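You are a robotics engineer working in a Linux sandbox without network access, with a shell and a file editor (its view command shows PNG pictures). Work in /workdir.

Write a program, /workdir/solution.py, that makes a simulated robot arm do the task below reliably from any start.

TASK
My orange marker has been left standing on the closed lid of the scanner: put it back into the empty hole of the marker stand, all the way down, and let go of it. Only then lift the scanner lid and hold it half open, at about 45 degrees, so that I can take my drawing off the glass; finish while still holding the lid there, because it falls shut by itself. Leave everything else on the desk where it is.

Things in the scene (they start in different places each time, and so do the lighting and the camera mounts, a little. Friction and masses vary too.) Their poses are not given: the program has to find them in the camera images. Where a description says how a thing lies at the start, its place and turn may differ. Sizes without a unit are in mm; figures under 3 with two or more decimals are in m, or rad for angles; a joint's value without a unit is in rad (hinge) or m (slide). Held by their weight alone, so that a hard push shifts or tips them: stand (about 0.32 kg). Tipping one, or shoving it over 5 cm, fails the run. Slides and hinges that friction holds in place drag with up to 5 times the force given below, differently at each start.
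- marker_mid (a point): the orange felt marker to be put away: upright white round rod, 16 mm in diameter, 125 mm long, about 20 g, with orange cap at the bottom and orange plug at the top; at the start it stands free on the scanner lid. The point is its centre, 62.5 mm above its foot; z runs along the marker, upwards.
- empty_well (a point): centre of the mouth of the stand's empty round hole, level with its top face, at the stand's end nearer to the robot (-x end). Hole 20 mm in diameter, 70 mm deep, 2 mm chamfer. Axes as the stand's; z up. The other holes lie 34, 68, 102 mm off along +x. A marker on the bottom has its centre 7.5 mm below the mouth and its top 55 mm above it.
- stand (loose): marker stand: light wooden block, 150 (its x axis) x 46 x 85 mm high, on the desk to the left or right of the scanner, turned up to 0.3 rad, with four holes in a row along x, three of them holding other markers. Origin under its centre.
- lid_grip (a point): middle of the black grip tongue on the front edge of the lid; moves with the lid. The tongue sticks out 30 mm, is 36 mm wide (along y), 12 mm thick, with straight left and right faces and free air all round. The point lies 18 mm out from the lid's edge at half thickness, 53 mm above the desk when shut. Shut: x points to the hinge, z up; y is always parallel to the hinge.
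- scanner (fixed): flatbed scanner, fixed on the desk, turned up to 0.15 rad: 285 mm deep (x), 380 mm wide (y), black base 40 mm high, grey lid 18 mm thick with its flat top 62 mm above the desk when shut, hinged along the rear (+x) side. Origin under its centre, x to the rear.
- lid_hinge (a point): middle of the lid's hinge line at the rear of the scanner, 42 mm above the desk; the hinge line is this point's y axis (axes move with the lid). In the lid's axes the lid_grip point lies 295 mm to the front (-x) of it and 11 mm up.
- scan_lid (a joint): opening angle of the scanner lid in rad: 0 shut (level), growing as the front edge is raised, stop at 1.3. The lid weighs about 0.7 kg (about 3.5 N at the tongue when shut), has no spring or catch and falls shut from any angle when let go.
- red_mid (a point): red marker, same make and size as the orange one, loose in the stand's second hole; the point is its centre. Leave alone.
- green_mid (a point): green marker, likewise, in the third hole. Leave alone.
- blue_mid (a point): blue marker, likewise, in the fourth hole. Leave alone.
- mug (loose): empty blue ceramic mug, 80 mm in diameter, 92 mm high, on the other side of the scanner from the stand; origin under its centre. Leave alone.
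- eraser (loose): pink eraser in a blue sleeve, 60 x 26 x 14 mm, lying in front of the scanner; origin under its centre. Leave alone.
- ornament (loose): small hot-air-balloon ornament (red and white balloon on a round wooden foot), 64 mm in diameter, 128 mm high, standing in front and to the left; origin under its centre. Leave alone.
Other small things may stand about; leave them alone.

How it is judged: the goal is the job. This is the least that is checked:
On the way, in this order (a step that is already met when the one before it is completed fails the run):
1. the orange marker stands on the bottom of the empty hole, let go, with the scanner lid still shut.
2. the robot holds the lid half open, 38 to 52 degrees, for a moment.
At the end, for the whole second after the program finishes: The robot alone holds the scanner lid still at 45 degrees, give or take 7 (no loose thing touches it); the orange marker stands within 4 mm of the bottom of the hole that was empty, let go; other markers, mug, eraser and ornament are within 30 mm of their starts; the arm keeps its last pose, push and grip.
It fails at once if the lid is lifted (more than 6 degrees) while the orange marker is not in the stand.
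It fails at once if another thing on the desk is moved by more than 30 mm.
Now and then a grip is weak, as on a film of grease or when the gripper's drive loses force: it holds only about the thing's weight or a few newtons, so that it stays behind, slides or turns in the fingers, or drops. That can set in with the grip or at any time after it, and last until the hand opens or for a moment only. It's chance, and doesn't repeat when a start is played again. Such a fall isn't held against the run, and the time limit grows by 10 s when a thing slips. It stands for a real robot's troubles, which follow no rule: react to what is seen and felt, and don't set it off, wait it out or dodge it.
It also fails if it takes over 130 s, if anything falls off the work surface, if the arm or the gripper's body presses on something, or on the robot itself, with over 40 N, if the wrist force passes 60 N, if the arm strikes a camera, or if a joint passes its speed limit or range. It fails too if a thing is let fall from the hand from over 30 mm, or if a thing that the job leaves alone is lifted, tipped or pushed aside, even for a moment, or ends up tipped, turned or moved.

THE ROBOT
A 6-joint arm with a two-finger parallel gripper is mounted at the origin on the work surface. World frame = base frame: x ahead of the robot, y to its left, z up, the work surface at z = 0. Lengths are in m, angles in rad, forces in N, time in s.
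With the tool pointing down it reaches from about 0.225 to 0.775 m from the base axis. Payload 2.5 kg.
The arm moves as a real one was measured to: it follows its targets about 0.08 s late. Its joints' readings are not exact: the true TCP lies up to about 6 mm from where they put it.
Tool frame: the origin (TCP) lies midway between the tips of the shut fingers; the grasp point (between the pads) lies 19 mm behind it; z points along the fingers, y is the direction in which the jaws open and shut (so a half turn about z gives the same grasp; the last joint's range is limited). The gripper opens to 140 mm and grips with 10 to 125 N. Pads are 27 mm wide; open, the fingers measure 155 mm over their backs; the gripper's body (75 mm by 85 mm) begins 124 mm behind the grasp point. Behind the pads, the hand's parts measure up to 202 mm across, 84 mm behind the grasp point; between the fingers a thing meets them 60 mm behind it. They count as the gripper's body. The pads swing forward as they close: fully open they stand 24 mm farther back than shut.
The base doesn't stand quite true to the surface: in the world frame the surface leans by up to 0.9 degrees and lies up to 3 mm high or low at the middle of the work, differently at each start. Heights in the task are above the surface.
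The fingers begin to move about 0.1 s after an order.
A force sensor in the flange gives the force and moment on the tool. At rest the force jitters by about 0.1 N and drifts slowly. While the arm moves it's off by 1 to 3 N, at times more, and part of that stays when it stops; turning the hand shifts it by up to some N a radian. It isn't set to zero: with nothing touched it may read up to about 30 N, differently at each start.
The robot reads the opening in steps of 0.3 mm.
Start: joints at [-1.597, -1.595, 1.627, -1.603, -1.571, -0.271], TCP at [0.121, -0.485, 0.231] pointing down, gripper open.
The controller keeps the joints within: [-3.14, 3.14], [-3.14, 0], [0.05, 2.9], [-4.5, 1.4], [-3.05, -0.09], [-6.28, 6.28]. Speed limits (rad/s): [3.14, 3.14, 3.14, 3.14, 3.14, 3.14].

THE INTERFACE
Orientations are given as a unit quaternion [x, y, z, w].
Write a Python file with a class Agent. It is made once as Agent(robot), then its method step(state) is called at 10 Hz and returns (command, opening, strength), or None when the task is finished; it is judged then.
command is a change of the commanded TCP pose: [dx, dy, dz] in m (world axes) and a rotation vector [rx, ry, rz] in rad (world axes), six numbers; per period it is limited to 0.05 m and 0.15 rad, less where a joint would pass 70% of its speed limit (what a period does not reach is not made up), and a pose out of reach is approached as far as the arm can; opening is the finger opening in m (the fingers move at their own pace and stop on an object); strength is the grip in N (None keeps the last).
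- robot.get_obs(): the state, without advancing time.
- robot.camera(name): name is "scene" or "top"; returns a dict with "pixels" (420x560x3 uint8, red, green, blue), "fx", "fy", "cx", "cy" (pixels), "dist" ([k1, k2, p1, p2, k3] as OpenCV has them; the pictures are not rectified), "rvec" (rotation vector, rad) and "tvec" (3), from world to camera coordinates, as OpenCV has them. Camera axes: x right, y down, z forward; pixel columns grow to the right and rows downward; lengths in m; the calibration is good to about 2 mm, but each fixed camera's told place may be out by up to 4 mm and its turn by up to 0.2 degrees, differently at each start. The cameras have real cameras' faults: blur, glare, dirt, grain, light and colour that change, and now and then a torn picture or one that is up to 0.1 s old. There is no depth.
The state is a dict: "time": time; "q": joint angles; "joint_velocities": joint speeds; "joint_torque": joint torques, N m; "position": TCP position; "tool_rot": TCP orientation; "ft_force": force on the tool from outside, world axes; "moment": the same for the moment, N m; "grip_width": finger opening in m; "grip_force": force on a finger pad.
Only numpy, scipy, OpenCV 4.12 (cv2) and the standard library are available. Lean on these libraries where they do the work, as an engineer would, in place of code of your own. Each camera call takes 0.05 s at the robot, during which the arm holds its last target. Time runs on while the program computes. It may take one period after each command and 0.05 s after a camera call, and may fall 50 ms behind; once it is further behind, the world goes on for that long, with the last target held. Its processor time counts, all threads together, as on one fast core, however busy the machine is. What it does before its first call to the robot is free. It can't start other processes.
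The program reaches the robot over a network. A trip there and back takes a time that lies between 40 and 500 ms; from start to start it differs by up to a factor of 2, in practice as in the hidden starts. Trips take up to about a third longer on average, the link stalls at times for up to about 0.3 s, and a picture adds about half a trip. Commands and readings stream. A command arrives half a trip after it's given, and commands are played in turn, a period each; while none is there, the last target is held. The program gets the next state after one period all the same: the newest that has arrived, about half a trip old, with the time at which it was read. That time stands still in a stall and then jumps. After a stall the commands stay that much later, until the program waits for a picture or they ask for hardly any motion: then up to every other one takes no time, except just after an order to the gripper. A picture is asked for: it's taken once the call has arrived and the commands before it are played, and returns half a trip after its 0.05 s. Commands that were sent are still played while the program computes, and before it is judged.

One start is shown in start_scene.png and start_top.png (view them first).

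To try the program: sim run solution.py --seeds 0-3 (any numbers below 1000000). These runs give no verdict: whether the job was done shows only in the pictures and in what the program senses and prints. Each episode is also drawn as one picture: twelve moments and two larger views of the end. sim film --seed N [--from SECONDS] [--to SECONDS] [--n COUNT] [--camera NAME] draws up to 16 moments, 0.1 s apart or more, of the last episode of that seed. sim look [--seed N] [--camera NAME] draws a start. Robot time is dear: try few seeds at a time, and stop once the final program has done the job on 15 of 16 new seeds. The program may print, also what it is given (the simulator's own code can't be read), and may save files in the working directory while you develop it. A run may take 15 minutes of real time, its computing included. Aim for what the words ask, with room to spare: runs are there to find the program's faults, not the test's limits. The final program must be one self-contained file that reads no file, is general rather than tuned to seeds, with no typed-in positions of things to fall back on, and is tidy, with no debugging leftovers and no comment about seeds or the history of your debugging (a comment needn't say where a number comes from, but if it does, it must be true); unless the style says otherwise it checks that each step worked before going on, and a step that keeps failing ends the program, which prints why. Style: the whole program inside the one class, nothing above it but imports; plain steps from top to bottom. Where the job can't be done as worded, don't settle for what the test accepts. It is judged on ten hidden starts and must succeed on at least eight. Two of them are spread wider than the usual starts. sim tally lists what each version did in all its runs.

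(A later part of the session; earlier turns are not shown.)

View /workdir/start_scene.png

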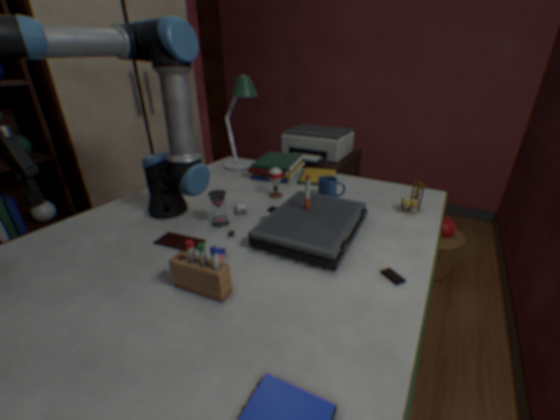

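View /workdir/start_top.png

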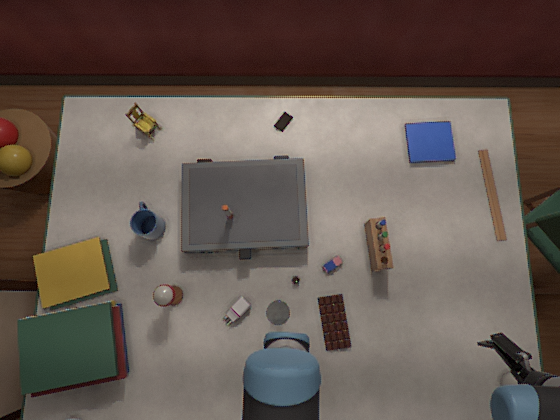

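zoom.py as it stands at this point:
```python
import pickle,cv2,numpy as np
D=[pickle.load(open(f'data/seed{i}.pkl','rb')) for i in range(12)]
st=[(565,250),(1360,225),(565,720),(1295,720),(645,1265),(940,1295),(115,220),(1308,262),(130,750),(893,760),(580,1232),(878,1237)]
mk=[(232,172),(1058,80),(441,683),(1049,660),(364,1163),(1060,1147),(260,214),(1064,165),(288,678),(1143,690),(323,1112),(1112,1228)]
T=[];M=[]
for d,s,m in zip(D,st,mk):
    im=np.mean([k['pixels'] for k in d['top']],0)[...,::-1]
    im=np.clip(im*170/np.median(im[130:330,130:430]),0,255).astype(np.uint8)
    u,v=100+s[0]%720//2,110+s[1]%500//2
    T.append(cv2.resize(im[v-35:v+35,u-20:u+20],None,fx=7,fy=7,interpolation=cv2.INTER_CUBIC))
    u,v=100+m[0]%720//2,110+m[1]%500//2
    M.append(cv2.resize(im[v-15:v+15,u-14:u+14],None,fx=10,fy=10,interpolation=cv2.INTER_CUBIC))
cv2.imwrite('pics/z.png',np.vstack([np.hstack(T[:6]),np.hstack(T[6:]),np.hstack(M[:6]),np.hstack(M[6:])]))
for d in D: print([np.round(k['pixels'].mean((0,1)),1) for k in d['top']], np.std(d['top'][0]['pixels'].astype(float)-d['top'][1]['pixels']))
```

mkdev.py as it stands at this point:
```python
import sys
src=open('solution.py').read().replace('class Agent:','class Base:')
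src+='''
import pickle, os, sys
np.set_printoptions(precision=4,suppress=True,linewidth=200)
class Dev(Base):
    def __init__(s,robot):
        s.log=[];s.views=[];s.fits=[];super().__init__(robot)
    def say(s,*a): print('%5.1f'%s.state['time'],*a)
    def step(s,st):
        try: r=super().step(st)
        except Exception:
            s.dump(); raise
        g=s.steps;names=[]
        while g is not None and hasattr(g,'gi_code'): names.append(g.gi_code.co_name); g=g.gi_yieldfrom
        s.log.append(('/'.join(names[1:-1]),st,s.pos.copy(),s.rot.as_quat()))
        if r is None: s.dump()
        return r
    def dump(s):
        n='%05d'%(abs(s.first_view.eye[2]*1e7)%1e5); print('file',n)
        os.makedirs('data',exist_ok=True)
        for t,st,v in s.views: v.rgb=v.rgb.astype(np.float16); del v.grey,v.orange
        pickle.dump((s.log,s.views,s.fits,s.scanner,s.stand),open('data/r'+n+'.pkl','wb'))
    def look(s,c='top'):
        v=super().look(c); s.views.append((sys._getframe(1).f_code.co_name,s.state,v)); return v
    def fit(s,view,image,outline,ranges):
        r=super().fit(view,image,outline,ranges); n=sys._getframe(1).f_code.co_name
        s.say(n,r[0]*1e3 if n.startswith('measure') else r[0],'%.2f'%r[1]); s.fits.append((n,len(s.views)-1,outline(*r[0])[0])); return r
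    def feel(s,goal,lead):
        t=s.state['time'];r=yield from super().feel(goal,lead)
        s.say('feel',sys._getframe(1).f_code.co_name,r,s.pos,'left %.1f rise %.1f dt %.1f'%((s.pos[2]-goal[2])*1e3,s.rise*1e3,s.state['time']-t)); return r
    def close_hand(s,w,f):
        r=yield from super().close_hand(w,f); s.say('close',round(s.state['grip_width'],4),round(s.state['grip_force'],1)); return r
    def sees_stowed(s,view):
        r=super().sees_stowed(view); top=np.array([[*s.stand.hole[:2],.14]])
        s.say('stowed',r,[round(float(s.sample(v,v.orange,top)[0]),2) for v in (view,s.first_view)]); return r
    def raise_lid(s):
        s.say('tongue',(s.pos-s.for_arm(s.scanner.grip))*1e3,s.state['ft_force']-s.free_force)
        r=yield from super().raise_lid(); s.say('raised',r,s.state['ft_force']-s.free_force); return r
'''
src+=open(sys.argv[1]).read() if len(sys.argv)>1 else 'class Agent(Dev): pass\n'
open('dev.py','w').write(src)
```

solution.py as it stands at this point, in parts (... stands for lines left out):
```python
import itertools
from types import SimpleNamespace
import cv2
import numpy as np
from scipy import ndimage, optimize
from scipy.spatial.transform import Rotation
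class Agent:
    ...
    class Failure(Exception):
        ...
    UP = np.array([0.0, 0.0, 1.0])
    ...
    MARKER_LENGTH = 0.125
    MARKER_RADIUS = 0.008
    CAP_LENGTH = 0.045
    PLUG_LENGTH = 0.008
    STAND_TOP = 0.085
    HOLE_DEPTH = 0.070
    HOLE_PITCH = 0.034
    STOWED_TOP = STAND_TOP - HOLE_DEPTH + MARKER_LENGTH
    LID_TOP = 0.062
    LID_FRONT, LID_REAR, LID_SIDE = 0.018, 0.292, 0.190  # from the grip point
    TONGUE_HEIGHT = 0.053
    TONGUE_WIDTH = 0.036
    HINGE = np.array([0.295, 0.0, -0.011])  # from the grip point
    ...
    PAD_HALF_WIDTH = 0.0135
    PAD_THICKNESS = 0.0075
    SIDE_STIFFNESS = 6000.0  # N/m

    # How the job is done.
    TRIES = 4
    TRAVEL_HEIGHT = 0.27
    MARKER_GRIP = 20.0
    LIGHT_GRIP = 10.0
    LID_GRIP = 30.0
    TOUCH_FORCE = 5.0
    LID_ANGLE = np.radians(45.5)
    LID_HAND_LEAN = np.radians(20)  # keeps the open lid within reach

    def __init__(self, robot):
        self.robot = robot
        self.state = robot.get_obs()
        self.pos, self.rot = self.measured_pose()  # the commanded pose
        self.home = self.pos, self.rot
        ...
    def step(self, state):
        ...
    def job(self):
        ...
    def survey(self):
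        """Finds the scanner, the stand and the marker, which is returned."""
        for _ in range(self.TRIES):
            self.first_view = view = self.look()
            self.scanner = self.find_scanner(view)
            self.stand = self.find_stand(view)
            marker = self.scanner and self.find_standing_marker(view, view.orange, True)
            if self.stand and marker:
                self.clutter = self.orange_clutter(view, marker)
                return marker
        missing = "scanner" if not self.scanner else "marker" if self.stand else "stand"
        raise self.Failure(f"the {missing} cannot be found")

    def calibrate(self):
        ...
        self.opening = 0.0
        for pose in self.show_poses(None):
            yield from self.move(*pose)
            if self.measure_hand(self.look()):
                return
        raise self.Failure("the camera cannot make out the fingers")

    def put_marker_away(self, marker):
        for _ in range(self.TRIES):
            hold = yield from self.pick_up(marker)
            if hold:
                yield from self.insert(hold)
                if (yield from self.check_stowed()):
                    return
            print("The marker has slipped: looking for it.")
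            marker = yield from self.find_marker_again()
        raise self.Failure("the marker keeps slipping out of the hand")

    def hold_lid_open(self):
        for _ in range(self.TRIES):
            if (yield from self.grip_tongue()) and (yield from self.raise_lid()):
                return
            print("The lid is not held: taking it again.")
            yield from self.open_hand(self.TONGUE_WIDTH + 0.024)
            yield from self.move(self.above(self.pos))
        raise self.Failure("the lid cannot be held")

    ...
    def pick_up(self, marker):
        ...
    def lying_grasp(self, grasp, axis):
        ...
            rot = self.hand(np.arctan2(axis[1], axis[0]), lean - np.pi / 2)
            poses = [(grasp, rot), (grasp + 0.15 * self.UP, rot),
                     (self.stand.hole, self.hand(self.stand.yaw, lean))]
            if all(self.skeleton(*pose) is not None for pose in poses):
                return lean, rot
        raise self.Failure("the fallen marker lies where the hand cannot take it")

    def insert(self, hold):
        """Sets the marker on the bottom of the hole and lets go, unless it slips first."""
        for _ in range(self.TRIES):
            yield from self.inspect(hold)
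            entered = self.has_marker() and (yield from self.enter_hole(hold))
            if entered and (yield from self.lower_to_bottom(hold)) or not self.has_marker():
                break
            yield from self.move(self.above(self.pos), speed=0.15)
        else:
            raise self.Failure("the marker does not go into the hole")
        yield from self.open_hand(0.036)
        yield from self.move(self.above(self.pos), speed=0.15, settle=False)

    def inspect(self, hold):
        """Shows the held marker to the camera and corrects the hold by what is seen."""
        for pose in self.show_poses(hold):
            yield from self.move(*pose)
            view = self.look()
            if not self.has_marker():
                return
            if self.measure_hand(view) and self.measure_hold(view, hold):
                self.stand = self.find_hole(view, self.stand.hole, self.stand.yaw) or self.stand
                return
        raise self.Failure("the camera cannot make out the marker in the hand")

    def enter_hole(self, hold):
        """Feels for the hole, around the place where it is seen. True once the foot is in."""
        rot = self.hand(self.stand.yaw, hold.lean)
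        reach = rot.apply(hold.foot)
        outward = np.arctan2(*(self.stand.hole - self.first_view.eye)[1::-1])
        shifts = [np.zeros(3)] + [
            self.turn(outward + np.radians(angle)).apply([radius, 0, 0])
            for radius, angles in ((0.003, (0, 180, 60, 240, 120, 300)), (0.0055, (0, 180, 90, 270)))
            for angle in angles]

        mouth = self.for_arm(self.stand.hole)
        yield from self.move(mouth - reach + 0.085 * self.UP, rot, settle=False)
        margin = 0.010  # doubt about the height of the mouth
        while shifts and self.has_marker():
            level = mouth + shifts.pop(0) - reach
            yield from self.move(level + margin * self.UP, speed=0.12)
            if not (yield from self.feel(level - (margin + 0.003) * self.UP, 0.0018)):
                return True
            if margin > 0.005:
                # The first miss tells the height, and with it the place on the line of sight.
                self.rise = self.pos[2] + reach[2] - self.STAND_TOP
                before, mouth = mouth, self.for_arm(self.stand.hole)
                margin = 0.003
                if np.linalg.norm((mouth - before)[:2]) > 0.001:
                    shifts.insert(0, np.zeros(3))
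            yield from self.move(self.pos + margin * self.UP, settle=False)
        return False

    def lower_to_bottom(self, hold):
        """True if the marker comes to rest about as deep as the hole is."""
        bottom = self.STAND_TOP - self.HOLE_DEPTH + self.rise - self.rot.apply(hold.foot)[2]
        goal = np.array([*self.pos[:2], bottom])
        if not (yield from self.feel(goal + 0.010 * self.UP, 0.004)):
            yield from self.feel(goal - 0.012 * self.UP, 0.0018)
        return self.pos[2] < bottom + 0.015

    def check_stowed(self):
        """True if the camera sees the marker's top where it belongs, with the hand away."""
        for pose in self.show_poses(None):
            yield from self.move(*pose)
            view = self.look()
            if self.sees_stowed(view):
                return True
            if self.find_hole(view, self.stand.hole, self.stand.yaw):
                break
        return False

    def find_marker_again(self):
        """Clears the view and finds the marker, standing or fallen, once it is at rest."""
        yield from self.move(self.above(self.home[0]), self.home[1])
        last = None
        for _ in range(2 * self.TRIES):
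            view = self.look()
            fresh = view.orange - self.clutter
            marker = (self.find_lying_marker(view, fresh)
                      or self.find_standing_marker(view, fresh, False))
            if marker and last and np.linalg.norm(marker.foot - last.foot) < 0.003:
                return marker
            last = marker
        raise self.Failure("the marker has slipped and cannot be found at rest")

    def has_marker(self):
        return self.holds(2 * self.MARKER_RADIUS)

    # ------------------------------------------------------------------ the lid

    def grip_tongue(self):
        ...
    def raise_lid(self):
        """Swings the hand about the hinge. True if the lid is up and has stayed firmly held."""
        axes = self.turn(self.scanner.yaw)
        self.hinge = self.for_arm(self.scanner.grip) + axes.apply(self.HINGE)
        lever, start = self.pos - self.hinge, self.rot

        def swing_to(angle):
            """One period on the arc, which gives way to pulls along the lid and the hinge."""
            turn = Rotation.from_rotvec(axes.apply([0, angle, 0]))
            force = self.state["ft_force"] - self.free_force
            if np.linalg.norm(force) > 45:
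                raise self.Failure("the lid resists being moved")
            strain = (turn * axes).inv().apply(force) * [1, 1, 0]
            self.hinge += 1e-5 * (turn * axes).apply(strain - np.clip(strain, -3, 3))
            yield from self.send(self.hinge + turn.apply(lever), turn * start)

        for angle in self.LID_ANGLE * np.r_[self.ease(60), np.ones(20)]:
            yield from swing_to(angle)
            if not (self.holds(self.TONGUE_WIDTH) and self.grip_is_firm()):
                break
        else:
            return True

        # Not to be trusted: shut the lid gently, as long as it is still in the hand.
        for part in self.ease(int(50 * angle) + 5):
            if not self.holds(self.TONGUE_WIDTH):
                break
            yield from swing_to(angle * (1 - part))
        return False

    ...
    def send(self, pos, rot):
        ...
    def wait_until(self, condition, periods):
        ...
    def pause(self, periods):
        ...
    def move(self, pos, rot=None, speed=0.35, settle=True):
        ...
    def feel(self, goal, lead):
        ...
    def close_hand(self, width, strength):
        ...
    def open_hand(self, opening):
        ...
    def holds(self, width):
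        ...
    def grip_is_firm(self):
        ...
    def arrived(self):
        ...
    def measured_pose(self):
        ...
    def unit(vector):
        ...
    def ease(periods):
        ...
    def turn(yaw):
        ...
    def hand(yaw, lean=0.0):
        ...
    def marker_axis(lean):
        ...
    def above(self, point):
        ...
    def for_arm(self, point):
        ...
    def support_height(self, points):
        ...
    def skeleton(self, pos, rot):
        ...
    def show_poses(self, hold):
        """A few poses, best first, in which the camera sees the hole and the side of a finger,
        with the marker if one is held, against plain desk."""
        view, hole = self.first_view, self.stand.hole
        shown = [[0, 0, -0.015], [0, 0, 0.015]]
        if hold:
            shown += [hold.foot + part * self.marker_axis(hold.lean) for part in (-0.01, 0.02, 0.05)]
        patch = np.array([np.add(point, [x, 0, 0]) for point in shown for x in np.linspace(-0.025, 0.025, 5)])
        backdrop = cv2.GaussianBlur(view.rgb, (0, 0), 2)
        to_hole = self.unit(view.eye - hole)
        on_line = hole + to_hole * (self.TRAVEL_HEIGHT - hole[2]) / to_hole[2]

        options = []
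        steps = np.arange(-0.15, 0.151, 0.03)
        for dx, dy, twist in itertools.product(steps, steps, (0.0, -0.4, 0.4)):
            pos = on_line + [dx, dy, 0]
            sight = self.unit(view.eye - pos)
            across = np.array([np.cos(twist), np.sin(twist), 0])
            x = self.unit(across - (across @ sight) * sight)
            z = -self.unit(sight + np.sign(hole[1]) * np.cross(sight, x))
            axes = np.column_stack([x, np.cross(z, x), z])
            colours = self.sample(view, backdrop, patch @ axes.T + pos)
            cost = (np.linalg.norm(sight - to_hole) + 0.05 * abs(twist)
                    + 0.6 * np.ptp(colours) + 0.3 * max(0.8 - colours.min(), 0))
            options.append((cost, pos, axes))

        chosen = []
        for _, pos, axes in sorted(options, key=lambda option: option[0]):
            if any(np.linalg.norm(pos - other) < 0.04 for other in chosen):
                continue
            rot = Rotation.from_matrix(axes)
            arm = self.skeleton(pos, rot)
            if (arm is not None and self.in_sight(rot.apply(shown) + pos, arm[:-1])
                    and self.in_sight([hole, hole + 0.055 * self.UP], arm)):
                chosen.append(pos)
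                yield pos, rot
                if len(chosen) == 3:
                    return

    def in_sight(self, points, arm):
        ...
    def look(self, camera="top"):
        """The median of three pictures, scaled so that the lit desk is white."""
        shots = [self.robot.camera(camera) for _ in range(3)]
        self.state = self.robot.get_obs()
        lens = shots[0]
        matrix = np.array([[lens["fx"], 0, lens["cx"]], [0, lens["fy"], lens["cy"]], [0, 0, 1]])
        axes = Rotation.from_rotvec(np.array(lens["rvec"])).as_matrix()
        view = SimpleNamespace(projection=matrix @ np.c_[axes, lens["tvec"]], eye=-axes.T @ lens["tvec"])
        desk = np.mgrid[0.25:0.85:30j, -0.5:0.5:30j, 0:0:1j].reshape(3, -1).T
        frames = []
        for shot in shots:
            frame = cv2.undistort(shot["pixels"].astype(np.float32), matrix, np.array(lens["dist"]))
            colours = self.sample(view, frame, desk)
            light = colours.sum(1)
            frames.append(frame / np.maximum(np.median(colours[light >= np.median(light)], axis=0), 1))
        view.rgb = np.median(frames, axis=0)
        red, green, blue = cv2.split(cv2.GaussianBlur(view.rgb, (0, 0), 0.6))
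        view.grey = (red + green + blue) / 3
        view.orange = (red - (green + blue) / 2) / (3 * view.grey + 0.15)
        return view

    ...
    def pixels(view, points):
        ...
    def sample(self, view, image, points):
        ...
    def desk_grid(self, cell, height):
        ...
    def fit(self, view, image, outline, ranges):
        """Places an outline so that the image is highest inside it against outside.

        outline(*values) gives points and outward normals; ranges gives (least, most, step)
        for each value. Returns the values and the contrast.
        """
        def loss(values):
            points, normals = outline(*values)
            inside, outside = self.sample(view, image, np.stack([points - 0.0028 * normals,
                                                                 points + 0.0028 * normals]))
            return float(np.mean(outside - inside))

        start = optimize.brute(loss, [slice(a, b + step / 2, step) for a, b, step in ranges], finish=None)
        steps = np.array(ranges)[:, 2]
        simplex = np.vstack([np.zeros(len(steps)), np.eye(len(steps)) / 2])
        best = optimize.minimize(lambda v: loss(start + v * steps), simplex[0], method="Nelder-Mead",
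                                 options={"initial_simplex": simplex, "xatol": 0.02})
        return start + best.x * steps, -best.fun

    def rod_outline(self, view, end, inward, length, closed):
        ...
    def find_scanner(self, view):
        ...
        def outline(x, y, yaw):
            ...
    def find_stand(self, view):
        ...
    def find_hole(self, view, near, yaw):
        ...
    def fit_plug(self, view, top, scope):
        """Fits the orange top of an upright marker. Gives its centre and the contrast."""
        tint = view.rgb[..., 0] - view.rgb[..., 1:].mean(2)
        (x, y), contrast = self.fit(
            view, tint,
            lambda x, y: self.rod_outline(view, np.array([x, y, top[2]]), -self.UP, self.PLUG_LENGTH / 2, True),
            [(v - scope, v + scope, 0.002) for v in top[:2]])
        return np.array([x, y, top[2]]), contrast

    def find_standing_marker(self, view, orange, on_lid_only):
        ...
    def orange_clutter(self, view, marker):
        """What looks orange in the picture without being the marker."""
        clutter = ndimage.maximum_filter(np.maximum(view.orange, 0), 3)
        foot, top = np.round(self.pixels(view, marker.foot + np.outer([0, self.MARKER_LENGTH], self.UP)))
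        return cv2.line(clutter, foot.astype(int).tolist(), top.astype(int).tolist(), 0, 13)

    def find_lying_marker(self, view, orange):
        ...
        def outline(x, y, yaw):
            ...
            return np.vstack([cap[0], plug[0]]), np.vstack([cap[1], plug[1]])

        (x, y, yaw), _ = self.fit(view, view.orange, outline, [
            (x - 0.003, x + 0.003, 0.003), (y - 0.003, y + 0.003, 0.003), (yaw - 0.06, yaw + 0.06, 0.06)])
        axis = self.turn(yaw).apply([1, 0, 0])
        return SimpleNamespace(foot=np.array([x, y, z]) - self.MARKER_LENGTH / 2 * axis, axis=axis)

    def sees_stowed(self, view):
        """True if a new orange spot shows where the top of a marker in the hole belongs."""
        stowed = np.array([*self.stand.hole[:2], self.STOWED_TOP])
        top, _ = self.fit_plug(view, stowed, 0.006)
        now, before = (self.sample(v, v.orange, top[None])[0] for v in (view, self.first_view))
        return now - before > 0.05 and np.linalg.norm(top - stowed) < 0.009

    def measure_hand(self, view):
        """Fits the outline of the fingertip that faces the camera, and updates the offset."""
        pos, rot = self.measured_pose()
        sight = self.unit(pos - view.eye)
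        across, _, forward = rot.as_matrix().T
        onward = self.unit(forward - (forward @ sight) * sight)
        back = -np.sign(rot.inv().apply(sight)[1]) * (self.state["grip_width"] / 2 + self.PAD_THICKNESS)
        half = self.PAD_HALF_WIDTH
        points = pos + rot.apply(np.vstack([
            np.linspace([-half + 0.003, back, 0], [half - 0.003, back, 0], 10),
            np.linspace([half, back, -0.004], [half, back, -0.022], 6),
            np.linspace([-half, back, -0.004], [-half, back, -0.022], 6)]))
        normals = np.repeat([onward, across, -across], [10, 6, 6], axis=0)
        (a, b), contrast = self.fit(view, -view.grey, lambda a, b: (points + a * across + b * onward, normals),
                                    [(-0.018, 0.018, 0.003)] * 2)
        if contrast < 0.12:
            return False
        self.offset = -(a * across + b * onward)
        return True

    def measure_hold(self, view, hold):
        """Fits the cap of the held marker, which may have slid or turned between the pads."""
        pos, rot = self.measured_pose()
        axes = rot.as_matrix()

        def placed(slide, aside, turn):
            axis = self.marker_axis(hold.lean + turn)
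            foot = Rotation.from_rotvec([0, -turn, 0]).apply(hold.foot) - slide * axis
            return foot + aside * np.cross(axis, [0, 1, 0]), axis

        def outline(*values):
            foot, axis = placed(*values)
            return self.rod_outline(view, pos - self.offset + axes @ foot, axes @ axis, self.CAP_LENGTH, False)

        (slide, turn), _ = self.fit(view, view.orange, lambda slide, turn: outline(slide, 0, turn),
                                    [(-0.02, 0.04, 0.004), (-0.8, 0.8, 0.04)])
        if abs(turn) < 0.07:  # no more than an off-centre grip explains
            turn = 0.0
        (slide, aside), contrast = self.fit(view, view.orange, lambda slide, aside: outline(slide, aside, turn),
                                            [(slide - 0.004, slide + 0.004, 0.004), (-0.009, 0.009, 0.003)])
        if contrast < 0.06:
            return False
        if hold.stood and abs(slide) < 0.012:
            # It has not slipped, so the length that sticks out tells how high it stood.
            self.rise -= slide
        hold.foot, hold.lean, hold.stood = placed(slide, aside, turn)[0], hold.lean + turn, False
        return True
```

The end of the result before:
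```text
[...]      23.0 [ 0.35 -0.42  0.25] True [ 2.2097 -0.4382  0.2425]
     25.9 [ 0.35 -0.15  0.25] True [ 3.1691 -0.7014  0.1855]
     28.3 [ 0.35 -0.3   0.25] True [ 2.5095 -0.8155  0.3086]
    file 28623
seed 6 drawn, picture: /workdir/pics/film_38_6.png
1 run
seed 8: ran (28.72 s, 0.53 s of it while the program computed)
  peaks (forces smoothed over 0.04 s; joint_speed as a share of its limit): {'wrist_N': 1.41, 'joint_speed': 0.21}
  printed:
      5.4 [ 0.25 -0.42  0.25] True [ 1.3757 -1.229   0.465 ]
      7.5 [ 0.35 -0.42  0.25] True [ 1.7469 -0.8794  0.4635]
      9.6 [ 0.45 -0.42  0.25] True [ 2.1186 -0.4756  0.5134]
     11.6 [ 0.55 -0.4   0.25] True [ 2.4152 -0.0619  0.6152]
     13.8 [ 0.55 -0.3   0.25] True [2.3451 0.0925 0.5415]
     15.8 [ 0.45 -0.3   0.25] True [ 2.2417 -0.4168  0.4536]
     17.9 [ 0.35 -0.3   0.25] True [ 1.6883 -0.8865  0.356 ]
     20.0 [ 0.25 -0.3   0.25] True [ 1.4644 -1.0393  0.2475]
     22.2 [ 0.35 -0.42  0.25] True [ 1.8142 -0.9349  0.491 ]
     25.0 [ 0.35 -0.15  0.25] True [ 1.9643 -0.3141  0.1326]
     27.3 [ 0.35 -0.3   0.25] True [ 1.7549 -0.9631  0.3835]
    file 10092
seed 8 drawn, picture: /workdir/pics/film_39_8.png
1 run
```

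```bash
cd /workdir; cat > x_tilt.py <<'E'
class Agent(Dev):
    fit=Base.fit
    def job(s):
        m=s.survey()
        yield from s.calibrate()
        hold=yield from s.pick_up(m)
        yield from s.inspect(hold); s.say(hold,s.offset*1e3)
        pos=np.array([.28,-.40,.27])
        for ang in (.785,1.1,.6,.45,.785):
            sight=s.unit(s.first_view.eye-pos)
            across=np.array([1,0,0]);x=s.unit(across-(across@sight)*sight)
            z=-s.unit(np.cos(ang)*sight-np.sin(ang)*np.cross(sight,x));rot=Rotation.from_matrix(np.column_stack([x,np.cross(z,x),z]))
            yield from s.move(pos,rot); v=s.look(); ok=s.measure_hand(v)
            p,r=s.measured_pose();on=s.unit(z-(z@sight)*sight)
            (a,b),c=s.fit(v,v.orange,lambda a,b:s.rod_outline(v,p+r.apply(hold.foot)+a*x+b*on,-z,.045,False),[(-.012,.012,.003)]*2)
            s.say(ang,ok,'finger %.1f %.1f cap %.1f %.1f'%(-s.offset@x*1e3,-s.offset@on*1e3,a*1e3,b*1e3))
E
python3 mkdev.py x_tilt.py; sim run dev.py --seeds 2-3
```

```text
seed 2: ran (31.26 s, 1.04 s of it while the program computed)
  peaks (forces smoothed over 0.04 s; joint_speed as a share of its limit): {'wrist_N': 1.74, 'joint_speed': 0.44}
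  printed:
     10.5 close 0.015 20.7
     15.7 namespace(foot=array([ 0.002 , -0.    ,  0.0895]), lean=0.0, stood=False) [-3.1012 -2.6     0.6523]
     18.6 0.785 True finger 3.3 2.8 cap 3.6 1.8
     21.5 1.1 True finger 3.6 2.4 cap 3.2 -0.0
     24.5 0.6 True finger 3.0 3.0 cap 3.3 3.1
     27.0 0.45 True finger 3.0 3.0 cap 2.8 4.7
     29.7 0.785 True finger 3.3 2.8 cap 3.6 1.8
    file 79082
seed 3: ran (28.21 s, 1.09 s of it while the program computed)
  peaks (forces smoothed over 0.04 s; joint_speed as a share of its limit): {'wrist_N': 1.61, 'joint_speed': 0.42}
  printed:
      9.5 close 0.015 21.3
     14.9 namespace(foot=array([ 0.004 , -0.    ,  0.0874]), lean=0.0, stood=False) [ 0.856  -0.2797  0.097 ]
     17.3 0.785 True finger -0.3 0.4 cap 0.3 0.2
     19.6 1.1 True finger -0.4 -0.0 cap -0.0 -0.9
     22.3 0.6 True finger -0.7 0.4 cap -0.2 0.7
     24.4 0.45 True finger -0.7 0.8 cap -0.1 2.1
     26.7 0.785 True finger -0.5 0.3 cap 0.1 0.2
    file 44288
seed 2 drawn, picture: /workdir/pics/film_41_2.png
seed 3 drawn, picture: /workdir/pics/film_41_3.png
2 run
```

```bash
cd /workdir; python3 - <<'E'
s=open('solution.py').read()
def rep(a,b):
    global s
    assert s.count(a)==1,a
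    s=s.replace(a,b)
def between(a,b,new):
    global s
    i,j=s.index(a),s.index(b); s=s[:i]+new+s[j:]
between("    def put_marker_away","    def hold_lid_open",'''    def put_marker_away(self, marker):
        for _ in range(self.TRIES):
            hold = yield from self.pick_up(marker)
            if hold and (yield from self.insert(hold)) and (yield from self.check_stowed()):
                return
            print("The marker is not in its hole: looking for it.")
            marker = yield from self.find_marker_again()
            if marker is None:
                return
        raise self.Failure("the marker keeps slipping out of the hand")

''')
between("    def insert(","    def inspect(",'''    def insert(self, hold):
        """True once the marker is let go on the bottom of the hole; False if it is elsewhere."""
        for _ in range(self.TRIES):
            yield from self.inspect(hold)
            if self.has_marker() and not self.fits_stand(hold):
                print("The marker has shifted in the fingers: setting it down for a new grip.")
                yield from self.set_down(hold)
                return False
            if self.has_marker() and (yield from self.enter_hole(hold)):
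                if (yield from self.lower_to_bottom(hold)):
                    yield from self.let_go()
                    return True
            if not self.has_marker():
                yield from self.let_go()
                return False
            yield from self.move(self.above(self.pos), speed=0.15)
        raise self.Failure("the marker does not go into the hole")

    def fits_stand(self, hold):
        """True if, held like this, the marker goes all the way in with the fingers left clear."""
        free = -self.marker_axis(hold.lean) @ hold.foot - self.PAD_HALF_WIDTH * abs(np.sin(hold.lean))
        return free > self.HOLE_DEPTH + 0.002 and hold.lean > -0.15

    def set_down(self, hold):
        """Stands the marker on the middle of the lid."""
        rot = self.hand(self.scanner.yaw, hold.lean)
        middle = self.turn(self.scanner.yaw).apply([0.15, 0, self.LID_TOP - self.TONGUE_HEIGHT])
        level = self.for_arm(self.scanner.grip + middle) - rot.apply(hold.foot)
        yield from self.move(self.above(level), rot, settle=False)
        yield from self.move(level + 0.012 * self.UP, speed=0.15)
        yield from self.feel(level - 0.010 * self.UP, 0.0018)
        yield from self.let_go()

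    def let_go(self):
        yield from self.open_hand(0.036)
        yield from self.move(self.above(self.pos), speed=0.15, settle=False)

''')
between("        outward = np.arctan2","    def check_stowed",'''        outward = self.unit((self.stand.hole - self.first_view.eye) * [1, 1, 0])
        shifts = [np.zeros(3)] + [
            self.turn(np.radians(angle)).apply(radius * outward)
            for radius, angles in ((0.0035, (0, 120, 240, 180, 60, 300)), (0.006, (90, 270)))
            for angle in angles]

        def level():
            """The hand's place with the foot in the mouth of the hole."""
            return self.for_arm(self.stand.hole) + self.SLANT_ERROR * outward - rot.apply(hold.foot)

        yield from self.move(level() + 0.085 * self.UP, rot, settle=False)
        margin = 0.010  # doubt about the height of the mouth
        while shifts and self.has_marker():
            aim = level() + shifts.pop(0)
            yield from self.move(aim + margin * self.UP, speed=0.12)
            if not (yield from self.feel(aim - (margin + 0.003) * self.UP, 0.0018)):
                return True
            # A miss tells the height. What the desk cannot explain is slip in the fingers.
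            error = self.pos[2] - aim[2]
            explained = np.clip(error, -0.006, 0.006)
            self.rise += explained
            hold.foot = hold.foot - (error - explained) * self.marker_axis(hold.lean)
            margin = 0.003
            yield from self.move(self.pos + margin * self.UP, settle=False)
        return False

    def lower_to_bottom(self, hold):
        """True if the marker comes to rest about as deep as the hole is."""
        bottom = self.STAND_TOP - self.HOLE_DEPTH + self.rise - self.rot.apply(hold.foot)[2]
        goal = np.array([*self.pos[:2], bottom])
        if not (yield from self.feel(goal + 0.008 * self.UP, 0.003)):
            yield from self.feel(goal - 0.012 * self.UP, 0.0018)
        return self.pos[2] < bottom + 0.015

''')
rep("        reach = rot.apply(hold.foot)\n","")
between("    def check_stowed","    def has_marker",'''    def check_stowed(self):
        """True if the camera sees the marker's top where it belongs, with the hand away."""
        for pose in itertools.islice(self.show_poses(None), 2):
            yield from self.move(*pose)
            if self.sees_stowed(self.look()):
                return True
        return False

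    def find_marker_again(self):
        """Clears the view and finds the marker once it is at rest; None if that is in the hole."""
        yield from self.move(self.above(self.home[0]), self.home[1])
        last = None
        for _ in range(2 * self.TRIES):
            view = self.look()
            fresh = view.tint - self.clutter
            marker = self.find_lying_marker(view, fresh)
            if not marker and self.sees_stowed(view):
                return None
            marker = marker or self.find_standing_marker(view, fresh, False)
            if marker and last and np.linalg.norm(marker.foot - last.foot) < 0.003:
                return marker
            last = marker
        raise self.Failure("the marker has slipped and cannot be found at rest")

''')
rep("self.find_standing_marker(view, view.orange, True)","self.find_standing_marker(view, view.tint, True)")
rep("        view.orange = (red - (green + blue) / 2) / (3 * view.grey + 0.15)\n","        view.tint = red - (green + blue) / 2  # how orange, in the light that falls on it\n        view.orange = view.tint / (3 * view.grey + 0.15)  # how orange, whatever the light\n")
rep("        tint = view.rgb[..., 0] - view.rgb[..., 1:].mean(2)\n","")
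rep("            view, tint,\n","            view, view.tint,\n")
rep("np.maximum(view.orange, 0), 3)","np.maximum(view.tint, 0), 3)")
rep("    TOUCH_FORCE = 5.0\n","    TOUCH_FORCE = 5.0\n    SLANT_ERROR = 0.0027  # a foot shown aslant seems farther out; found by probing the hole\n")
rep("[(-0.02, 0.04, 0.004), (-0.8","[(-0.044, 0.04, 0.004), (-0.8")
rep("cost = (np.linalg.norm(sight - to_hole) +","cost = (1.5 * np.linalg.norm(sight - to_hole) +")
open('solution.py','w').write(s)
E
sed -i 's/del v.grey,v.orange/del v.grey,v.orange,v.tint/' mkdev.py; python3 mkdev.py x_end.py
cat > lib.py <<'E'
import pickle,sys,glob,numpy as np
from dev import *
np.set_printoptions(precision=2,suppress=True,linewidth=200)
def load(f):
    log,views,fits,sc,stand=pickle.load(open(f,'rb'))
    for t,st,v in views:
        v.rgb=v.rgb.astype(np.float32); r,g,b=cv2.split(cv2.GaussianBlur(v.rgb,(0,0),.6)); v.grey=(r+g+b)/3; v.tint=r-(g+b)/2; v.orange=v.tint/(3*v.grey+.15)
    a=Base.__new__(Base); a.scanner,a.stand,a.first_view=sc,stand,views[0][2]
    return a,log,views
E
cat > st.py <<'E'
from lib import *
T=[]
for f in sorted(glob.glob('data/r*.pkl')):
    a,log,views=load(f); top=np.array([*a.stand.hole[:2],.14]); out=[]
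    for t,st,v in views:
        if t in('survey','calibrate','inspect','check_stowed','find_marker_again'):
            p,c=a.fit_plug(v,top,.006); out.append('%s %.2f %.0f'%(t[:3],c,np.linalg.norm(p-top)*1e3))
        if t=='job': T.append(np.clip(v.rgb[60:330,130:430,::-1]*200,0,255).astype(np.uint8))
    print(f,' | '.join(out[:6]))
cv2.imwrite('pics/z.png',cv2.resize(np.vstack([np.hstack(T[0:6:2]),np.hstack(T[1:6:2])]),None,fx=1.7,fy=1.7))
E
python3 st.py
```

View /workdir/pics/z.png

```text
data/r10092.pkl sur 0.06 9
data/r12764.pkl sur 0.07 8 | cal 0.08 8 | ins 0.08 8 | che 0.17 3 | fin 0.18 3 | fin 0.19 3
data/r15411.pkl sur 0.07 2 | cal 0.06 2 | ins 0.06 1 | ins 0.05 1
data/r28623.pkl sur 0.08 3
data/r44288.pkl sur 0.06 6 | cal 0.06 6 | ins 0.06 6
data/r53869.pkl sur 0.05 3 | cal 0.07 2 | ins 0.07 3 | ins 0.07 1
data/r59193.pkl sur 0.07 3 | cal 0.07 3 | ins 0.07 3 | che 0.25 3
data/r65660.pkl sur 0.05 7 | cal 0.05 7 | ins 0.05 7 | che 0.21 3
data/r79082.pkl sur 0.07 9 | cal 0.07 4 | ins 0.08 7
data/r88514.pkl sur 0.06 10 | cal 0.06 10 | ins 0.06 10 | che 0.15 3
data/r94299.pkl sur 0.04 6 | cal 0.04 4 | ins 0.06 5 | che 0.19 0
```

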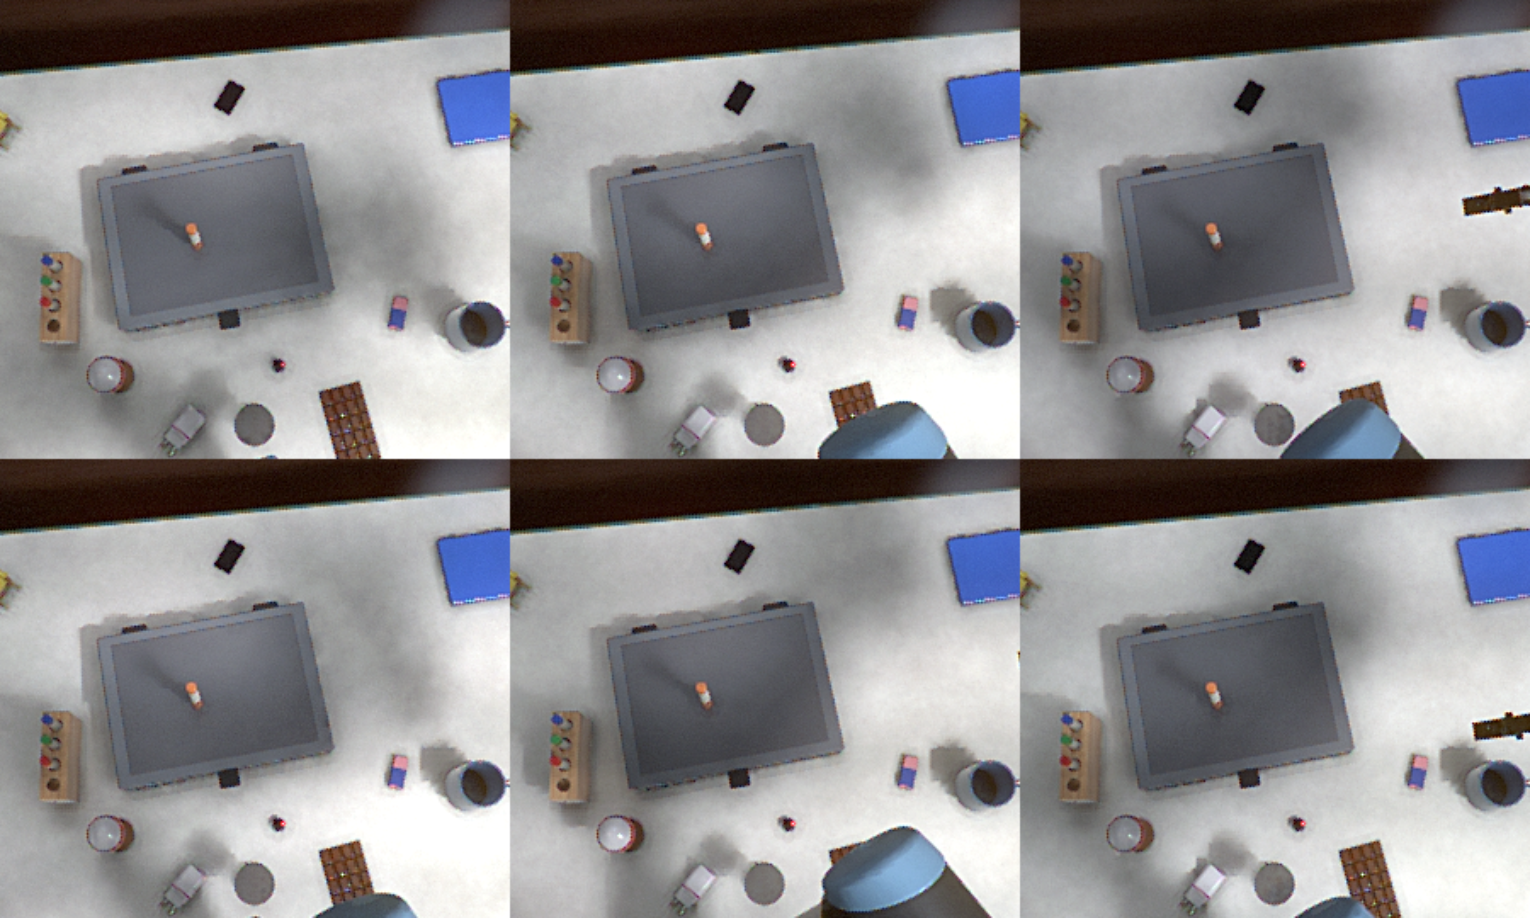

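```bash
cd /workdir; cat > st.py <<'E'
from lib import *
T=[]
for f in sorted(glob.glob('data/r*.pkl')):
    a,log,views=load(f); top=np.array([*a.stand.hole[:2],.14]); out=[]
    for t,st,v in views:
        if t in('survey','calibrate','inspect','check_stowed','find_marker_again'):
            p,c=a.fit_plug(v,top,.004); q,c2=a.fit_plug(v,top+a.turn(a.stand.yaw).apply([.034,0,0]),.004)
            out.append('%s %.2f/%.2f=%.2f %.2f'%(t[:3],c,c2,c/c2,np.divide(*a.sample(v,v.tint,np.array([p,q])))))
        if t=='job' and len(log)>500: T.append(np.clip(v.rgb[60:330,130:430,::-1]*200,0,255).astype(np.uint8))
    print(f,' | '.join(out[:5]))
cv2.imwrite('pics/z.png',cv2.resize(np.vstack([np.hstack(T[0:6:2]),np.hstack(T[1:6:2])]),None,fx=1.7,fy=1.7))
E
python3 st.py
```

View /workdir/pics/z.png

```text
data/r10092.pkl sur 0.06/0.31=0.19 0.41
data/r12764.pkl sur 0.07/0.19=0.39 0.44 | cal 0.08/0.21=0.38 0.39 | ins 0.08/0.20=0.39 0.44 | che 0.17/0.20=0.86 0.81 | fin 0.18/0.20=0.88 0.85
data/r15411.pkl sur 0.07/0.15=0.44 0.70 | cal 0.06/0.16=0.37 0.56 | ins 0.06/0.16=0.38 0.56 | ins 0.05/0.16=0.32 0.57
data/r28623.pkl sur 0.08/0.32=0.25 0.43
data/r44288.pkl sur 0.06/0.26=0.24 0.37 | cal 0.06/0.26=0.23 0.37 | ins 0.06/0.26=0.23 0.36
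data/r53869.pkl sur 0.05/0.24=0.22 0.44 | cal 0.07/0.31=0.21 0.45 | ins 0.07/0.29=0.24 0.50 | ins 0.07/0.26=0.25 0.57
data/r59193.pkl sur 0.07/0.28=0.24 0.49 | cal 0.07/0.27=0.26 0.50 | ins 0.07/0.27=0.25 0.50 | che 0.25/0.25=1.01 0.91
data/r65660.pkl sur 0.05/0.23=0.23 0.44 | cal 0.05/0.23=0.22 0.43 | ins 0.05/0.23=0.23 0.43 | che 0.21/0.23=0.88 1.00
data/r79082.pkl sur 0.07/0.23=0.31 0.55 | cal 0.07/0.24=0.29 0.55 | ins 0.08/0.24=0.33 0.56
data/r88514.pkl sur 0.06/0.26=0.25 0.39 | cal 0.06/0.24=0.25 0.39 | ins 0.06/0.24=0.25 0.38 | che 0.15/0.23=0.67 0.75
data/r94299.pkl sur 0.04/0.23=0.20 0.41 | cal 0.04/0.20=0.22 0.46 | ins 0.06/0.24=0.27 0.47 | che 0.19/0.21=0.90 0.87
```

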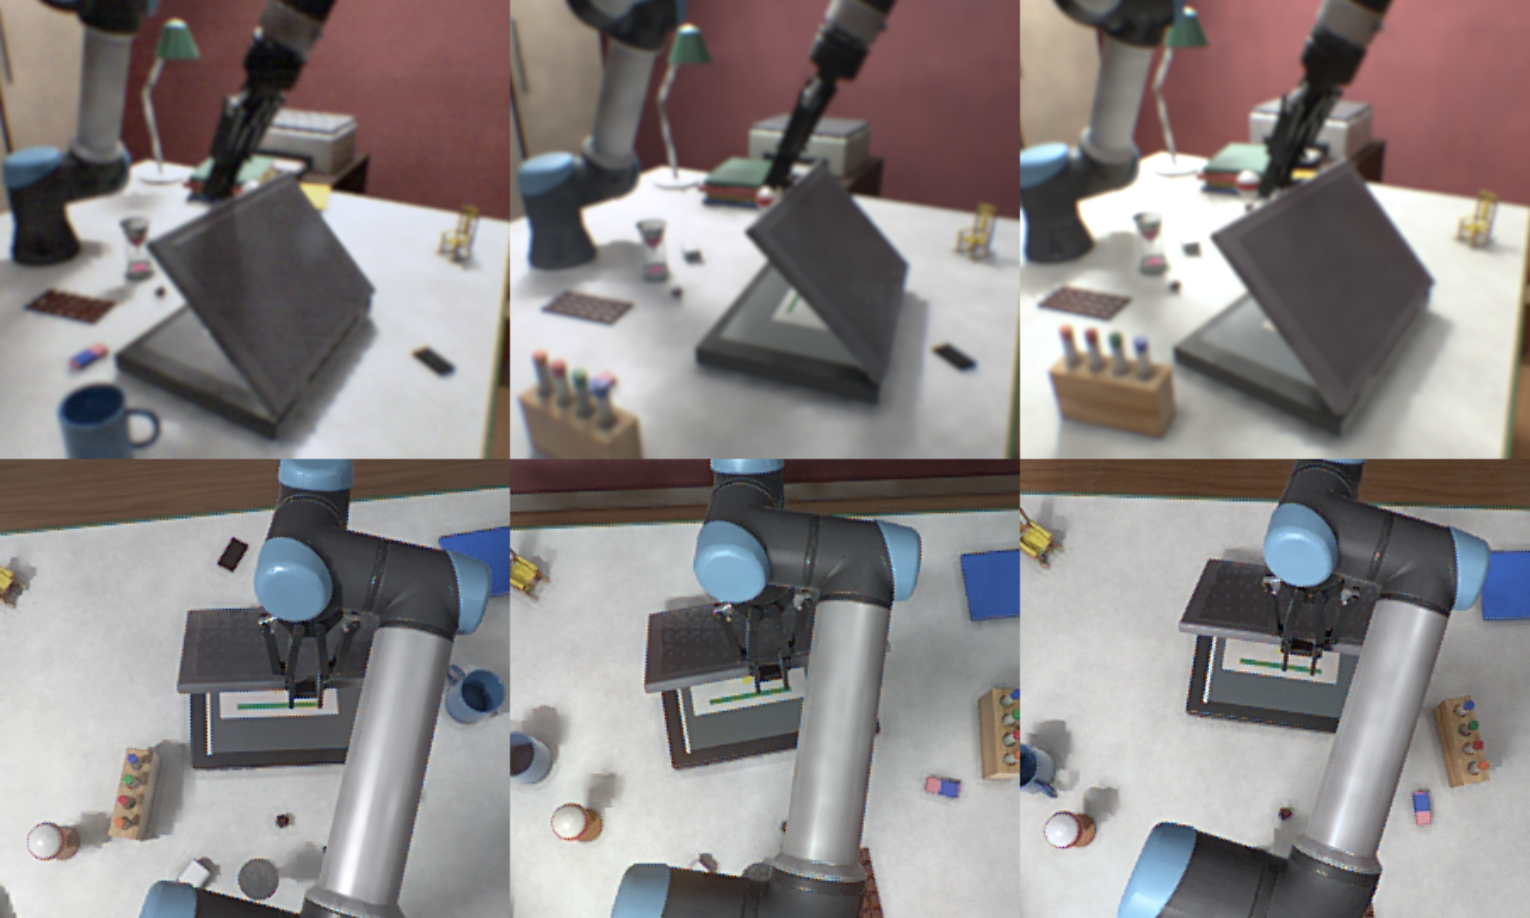

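```bash
cd /workdir; python3 - <<'E'
s=open('solution.py').read()
def rep(a,b):
    global s
    assert s.count(a)==1,a
    s=s.replace(a,b)
def between(a,b,new):
    global s
    i,j=s.index(a),s.index(b); s=s[:i]+new+s[j:]
between("    def sees_stowed","    def measure_hand",'''    def sees_stowed(self, view):
        """True if a top like the red marker's has appeared over the hole that was empty."""
        top = np.array([*self.stand.hole[:2], self.STOWED_TOP])
        red = top + self.turn(self.stand.yaw).apply([self.HOLE_PITCH, 0, 0])
        now, before = (self.fit_plug(v, top, 0.004)[1] / max(self.fit_plug(v, red, 0.004)[1], 0.08)
                       for v in (view, self.first_view))
        return now - before > 0.2

    def lid_seen_astray(self):
        """True if the scene camera clearly sees the lid away from the angle it should have."""
        view = self.look("scene")
        axes = self.turn(self.scanner.yaw)
        hinge = self.scanner.grip + axes.apply(self.HINGE)
        # The silhouette: the lower edge of the near side and the upper edge of the far side.
        near = np.sign(axes.inv().apply(view.eye - hinge)[1]) * self.LID_SIDE
        points = np.vstack([np.linspace([-0.27, near, 0.002], [-0.14, near, 0.002], 20),
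                            np.linspace([-0.27, -near, 0.020], [-0.14, -near, 0.020], 20)])
        normals = np.repeat([-2.5 * self.UP, 2.5 * self.UP], 20, axis=0)  # long, for the blur

        def outline(angle):
            lid = axes * Rotation.from_rotvec([0, angle, 0])
            return hinge + lid.apply(points), lid.apply(normals)

        (angle,), contrast = self.fit(view, -view.grey, outline, [(0.0, 1.1, 0.02)])
        return contrast > 0.1 and abs(angle - self.LID_ANGLE) > np.radians(4)

''')
rep('''        for angle in self.LID_ANGLE * np.r_[self.ease(60), np.ones(20)]:
            yield from swing_to(angle)
            if not (self.holds(self.TONGUE_WIDTH) and self.grip_is_firm()):
                break
        else:
            return True
''','''        def held():
            return self.holds(self.TONGUE_WIDTH) and self.grip_is_firm()

        for angle in self.LID_ANGLE * np.r_[self.ease(60), np.ones(15)]:
            yield from swing_to(angle)
            if not held():
                break
        if held() and not self.lid_seen_astray() and held():
            return True
''')
rep('''        start = optimize.brute(loss, [slice(a, b + step / 2, step) for a, b, step in ranges], finish=None)
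''','''        start = optimize.brute(loss, [slice(a, b + step / 2, step) for a, b, step in ranges], finish=None)
''')
open('solution.py','w').write(s)
E
python3 mkdev.py; cat > st.py <<'E'
from lib import *
for f in sorted(glob.glob('data/r*.pkl')):
    a,log,views=load(f)
    for t,st,v in views:
        if v.eye[2]<1:
            a.look=lambda c:v
            def fit(*x):
                r=Base.fit(a,*x);print(f,np.degrees(r[0]),r[1]);return r
            a.fit=fit;print(a.lid_seen_astray())
E
python3 st.py && sim run dev.py --seeds 100-107 > run.log; cat > brief.sh <<'E'
grep -v -e find_scanner -e find_hole -e fit_plug -e drawn -e printed: -e " close 0.0[13]" $1 | sed 's/(forces smoothed.*limit)//'
E
sh brief.sh run.log
```

```text
data/r65660.pkl [44.92] 0.3927842974662781
False
data/r88514.pkl [44.83] 0.3244190216064453
False
data/r94299.pkl [48.18] 0.3749643862247467
False
seed 100: stopped at 67.08 s: the force at the wrist passed 60 N (67.08 s, 0.86 s of it while the program computed)
  peaks : {'wrist_N': 61.1, 'joint_speed': 0.56}
      7.4 measure_hand [-6.2283  4.9648] 0.86
     18.0 measure_hand [-6.2048  5.689 ] 0.74
     18.0 measure_hold [ -2.8854 -13.0327] 0.22
     18.0 measure_hold [-2.6186  1.0819] 0.22
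     26.7 feel enter_hole False [0.4475 0.3373 0.16  ] left 0.0 rise 2.6 dt 6.0
     35.2 feel lower_to_bottom False [0.4475 0.3373 0.111 ] left 0.0 rise 2.6 dt 8.5
     37.8 feel lower_to_bottom True [0.4475 0.3373 0.1041] left 13.1 rise 2.6 dt 2.6
     43.2 stowed True [0.26, 0.11]
     51.5 feel grip_tongue False [0.4521 0.0353 0.0378] left 0.0 rise 2.6 dt 4.7
     53.5 tongue [ -0.6088  -0.7221 -17.8542] [-15.8249   2.0992  16.5288]
     62.4 lid_seen_astray [0.8703] 0.33
     66.8 raised False [-5.4507 -2.6039 -2.4609]
    The lid is not held: taking it again.
seed 101: ran (71.91 s, 0.91 s of it while the program computed)
  peaks : {'wrist_N': 19.92, 'joint_speed': 0.33}
      7.3 measure_hand [-1.4152  3.4627] 0.86
    The grip on the marker is weak: taking it again.
     21.0 measure_hand [0.39   3.1588] 0.75
     21.0 measure_hold [ -0.6638 -59.0749] 0.18
     21.0 measure_hold [0.4509 4.2322] 0.18
     31.5 feel enter_hole False [ 0.4247 -0.349   0.16  ] left 0.0 rise -0.5 dt 7.5
     41.5 feel lower_to_bottom False [ 0.4247 -0.349   0.111 ] left 0.0 rise -0.5 dt 9.9
     44.0 feel lower_to_bottom True [ 0.4247 -0.349   0.1053] left 14.3 rise -0.5 dt 2.5
     49.8 stowed True [0.23, 0.09]
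     59.6 feel grip_tongue False [ 0.4438 -0.0161  0.0347] left 0.0 rise -0.5 dt 5.9
     61.0 tongue [ -0.5014  -0.0152 -17.8542] [-11.5293   4.0178  13.2838]
     70.4 lid_seen_astray [0.7961] 0.17
     70.4 raised True [-3.7893  3.6135  0.409 ]
    Done: the marker is in its hole and the lid is held half open.
    file 52276
seed 102: ran (57.95 s, 0.92 s of it while the program computed)
  peaks : {'wrist_N': 18.52, 'joint_speed': 0.36}
      5.8 measure_hand [1.2003 4.1341] 0.78
     15.7 measure_hand [1.9172 4.4662] 0.64
     15.7 measure_hold [ -0.7026 -22.9787] 0.15
     15.7 measure_hold [-0.6609  1.6866] 0.15
     23.7 feel enter_hole False [ 0.4511 -0.2943  0.16  ] left 0.0 rise 0.7 dt 5.3
     30.5 feel lower_to_bottom False [ 0.4511 -0.2943  0.111 ] left 0.0 rise 0.7 dt 6.8
     33.5 feel lower_to_bottom True [ 0.4511 -0.2943  0.0997] left 8.7 rise 0.7 dt 3.0
     38.5 stowed True [0.13, 0.08]
     46.7 feel grip_tongue False [0.4214 0.0867 0.0358] left 0.0 rise 0.7 dt 4.3
     47.8 tongue [ -0.5006   0.0322 -17.8542] [-9.3374  1.1741 10.9635]
     56.5 lid_seen_astray [0.7456] 0.11
     56.5 raised True [-1.7847 -3.8035 -1.9017]
    Done: the marker is in its hole and the lid is held half open.
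    file 67089
seed 103: ran (68.68 s, 0.94 s of it while the program computed)
  peaks : {'wrist_N': 33.15, 'joint_speed': 0.58}
      8.1 measure_hand [-1.1922 -4.4581] 0.73
     19.0 measure_hand [-0.8275 -4.0302] 0.67
     19.0 measure_hold [ -2.4161 -66.306 ] 0.19
     19.0 measure_hold [-2.9928  5.0044] 0.19
     28.5 feel enter_hole False [0.4479 0.4092 0.16  ] left 0.0 rise 3.0 dt 6.6
     37.4 feel lower_to_bottom False [0.4479 0.4092 0.111 ] left 0.0 rise 3.0 dt 8.9
     40.6 feel lower_to_bottom True [0.4479 0.4092 0.1026] left 11.6 rise 3.0 dt 3.2
     46.1 stowed True [0.25, 0.09]
     55.1 feel grip_tongue False [0.436  0.0447 0.0381] left 0.0 rise 3.0 dt 5.1
     58.2 tongue [ -0.0493  -4.3713 -17.8542] [-20.4339  -1.3136  24.0855]
     67.2 lid_seen_astray [0.7423] 0.24
     67.2 raised True [ 0.2707  3.266  -3.8695]
    Done: the marker is in its hole and the lid is held half open.
    file 75524
seed 104: ran (66.58 s, 0.82 s of it while the program computed)
  peaks : {'wrist_N': 24.25, 'joint_speed': 0.59}
      7.8 measure_hand [-6.2331 -0.2338] 0.41
     18.0 measure_hand [-5.7941 -1.4838] 0.70
     18.0 measure_hold [ -3.2734 -34.2188] 0.20
     18.0 measure_hold [-2.4463  2.7847] 0.20
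     28.2 feel enter_hole False [0.4229 0.309  0.16  ] left 0.0 rise 2.4 dt 7.0
     37.1 feel lower_to_bottom False [0.4229 0.309  0.111 ] left 0.0 rise 2.4 dt 8.9
     39.0 feel lower_to_bottom True [0.4229 0.309  0.1066] left 15.6 rise 2.4 dt 1.9
     44.8 stowed True [0.27, 0.1]
     53.8 feel grip_tongue False [ 0.4647 -0.0053  0.0376] left 0.0 rise 2.4 dt 5.2
     56.0 tongue [ -0.8163  -2.8976 -17.8542] [-16.4123  -1.757   17.4286]
     65.1 lid_seen_astray [0.7896] 0.25
     65.1 raised True [ 0.2261 -4.1028 -4.2579]
    Done: the marker is in its hole and the lid is held half open.
    file 94541
seed 105: ran (60.18 s, 0.88 s of it while the program computed)
  peaks : {'wrist_N': 16.14, 'joint_speed': 0.32}
      5.9 measure_hand [1.5625 8.6231] 0.59
     15.5 measure_hand [2.9434 8.9592] 0.56
     15.5 measure_hold [-4.1045 11.626 ] 0.18
     15.5 measure_hold [-3.8755 -0.8647] 0.18
     24.4 feel enter_hole False [ 0.4127 -0.4413  0.16  ] left 0.0 rise 3.9 dt 6.3
     31.9 feel lower_to_bottom False [ 0.4127 -0.4413  0.111 ] left 0.0 rise 3.9 dt 7.5
     33.9 feel lower_to_bottom True [ 0.4127 -0.4413  0.1049] left 13.9 rise 3.9 dt 2.0
     38.8 stowed True [0.22, 0.07]
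     47.7 feel grip_tongue False [ 0.4342 -0.0266  0.039 ] left 0.0 rise 3.9 dt 5.0
     49.9 tongue [ -0.5059   1.3153 -17.8542] [-6.4081 -0.0751  8.35  ]
     58.7 lid_seen_astray [0.7697] 0.18
     58.7 raised True [ 2.8977  3.4687 -1.4321]
    Done: the marker is in its hole and the lid is held half open.
    file 60966
seed 106: ran (76.57 s, 0.87 s of it while the program computed)
  peaks : {'wrist_N': 20.56, 'joint_speed': 0.57}
      8.8 measure_hand [-3.9104  3.6175] 0.95
     21.2 measure_hand [-4.2244  3.8704] 0.80
     21.2 measure_hold [ -6.0843 -78.3557] 0.22
     21.2 measure_hold [-6.0843  0.    ] 0.22
     31.9 feel enter_hole False [0.4789 0.3718 0.16  ] left 0.0 rise 6.1 dt 7.5
     41.7 feel lower_to_bottom False [0.4789 0.3718 0.111 ] left 0.0 rise 6.1 dt 9.8
     47.4 feel lower_to_bottom True [0.4789 0.3718 0.0963] left 5.3 rise 6.1 dt 5.7
     53.8 stowed True [0.16, 0.07]
     63.5 feel grip_tongue False [ 0.4889 -0.015   0.0412] left 0.0 rise 6.1 dt 5.7
     65.7 tongue [ -0.5192  -1.6935 -17.8542] [-15.847    0.0341  16.9542]
     75.0 lid_seen_astray [0.8003] 0.30
     75.0 raised True [ 1.2093 -3.933  -3.0784]
    Done: the marker is in its hole and the lid is held half open.
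    file 61919
seed 107: ran (59.78 s, 0.88 s of it while the program computed)
  peaks : {'wrist_N': 21.65, 'joint_speed': 0.3}
      5.9 measure_hand [-1.6023 -0.7767] 0.74
     16.6 measure_hand [-1.0278 -0.2802] 0.71
     16.6 measure_hold [ -1.4056 -54.9892] 0.21
     16.6 measure_hold [-1.747   4.0311] 0.21
     25.1 feel enter_hole False [ 0.4068 -0.3906  0.16  ] left 0.0 rise 1.7 dt 5.7
     32.5 feel lower_to_bottom False [ 0.4068 -0.3906  0.111 ] left 0.0 rise 1.7 dt 7.4
     34.2 feel lower_to_bottom True [ 0.4068 -0.3906  0.1061] left 15.1 rise 1.7 dt 1.7
     39.2 stowed True [0.28, 0.1]
     47.5 feel grip_tongue False [ 0.4645 -0.0542  0.0369] left 0.0 rise 1.7 dt 4.6
     49.5 tongue [ -0.6866   2.6675 -17.8542] [-2.4692 -1.0739  3.0949]
     58.3 lid_seen_astray [0.8075] 0.24
     58.3 raised True [-1.3516  3.8321 -5.1634]
    Done: the marker is in its hole and the lid is held half open.
    file 38956
8 run
```

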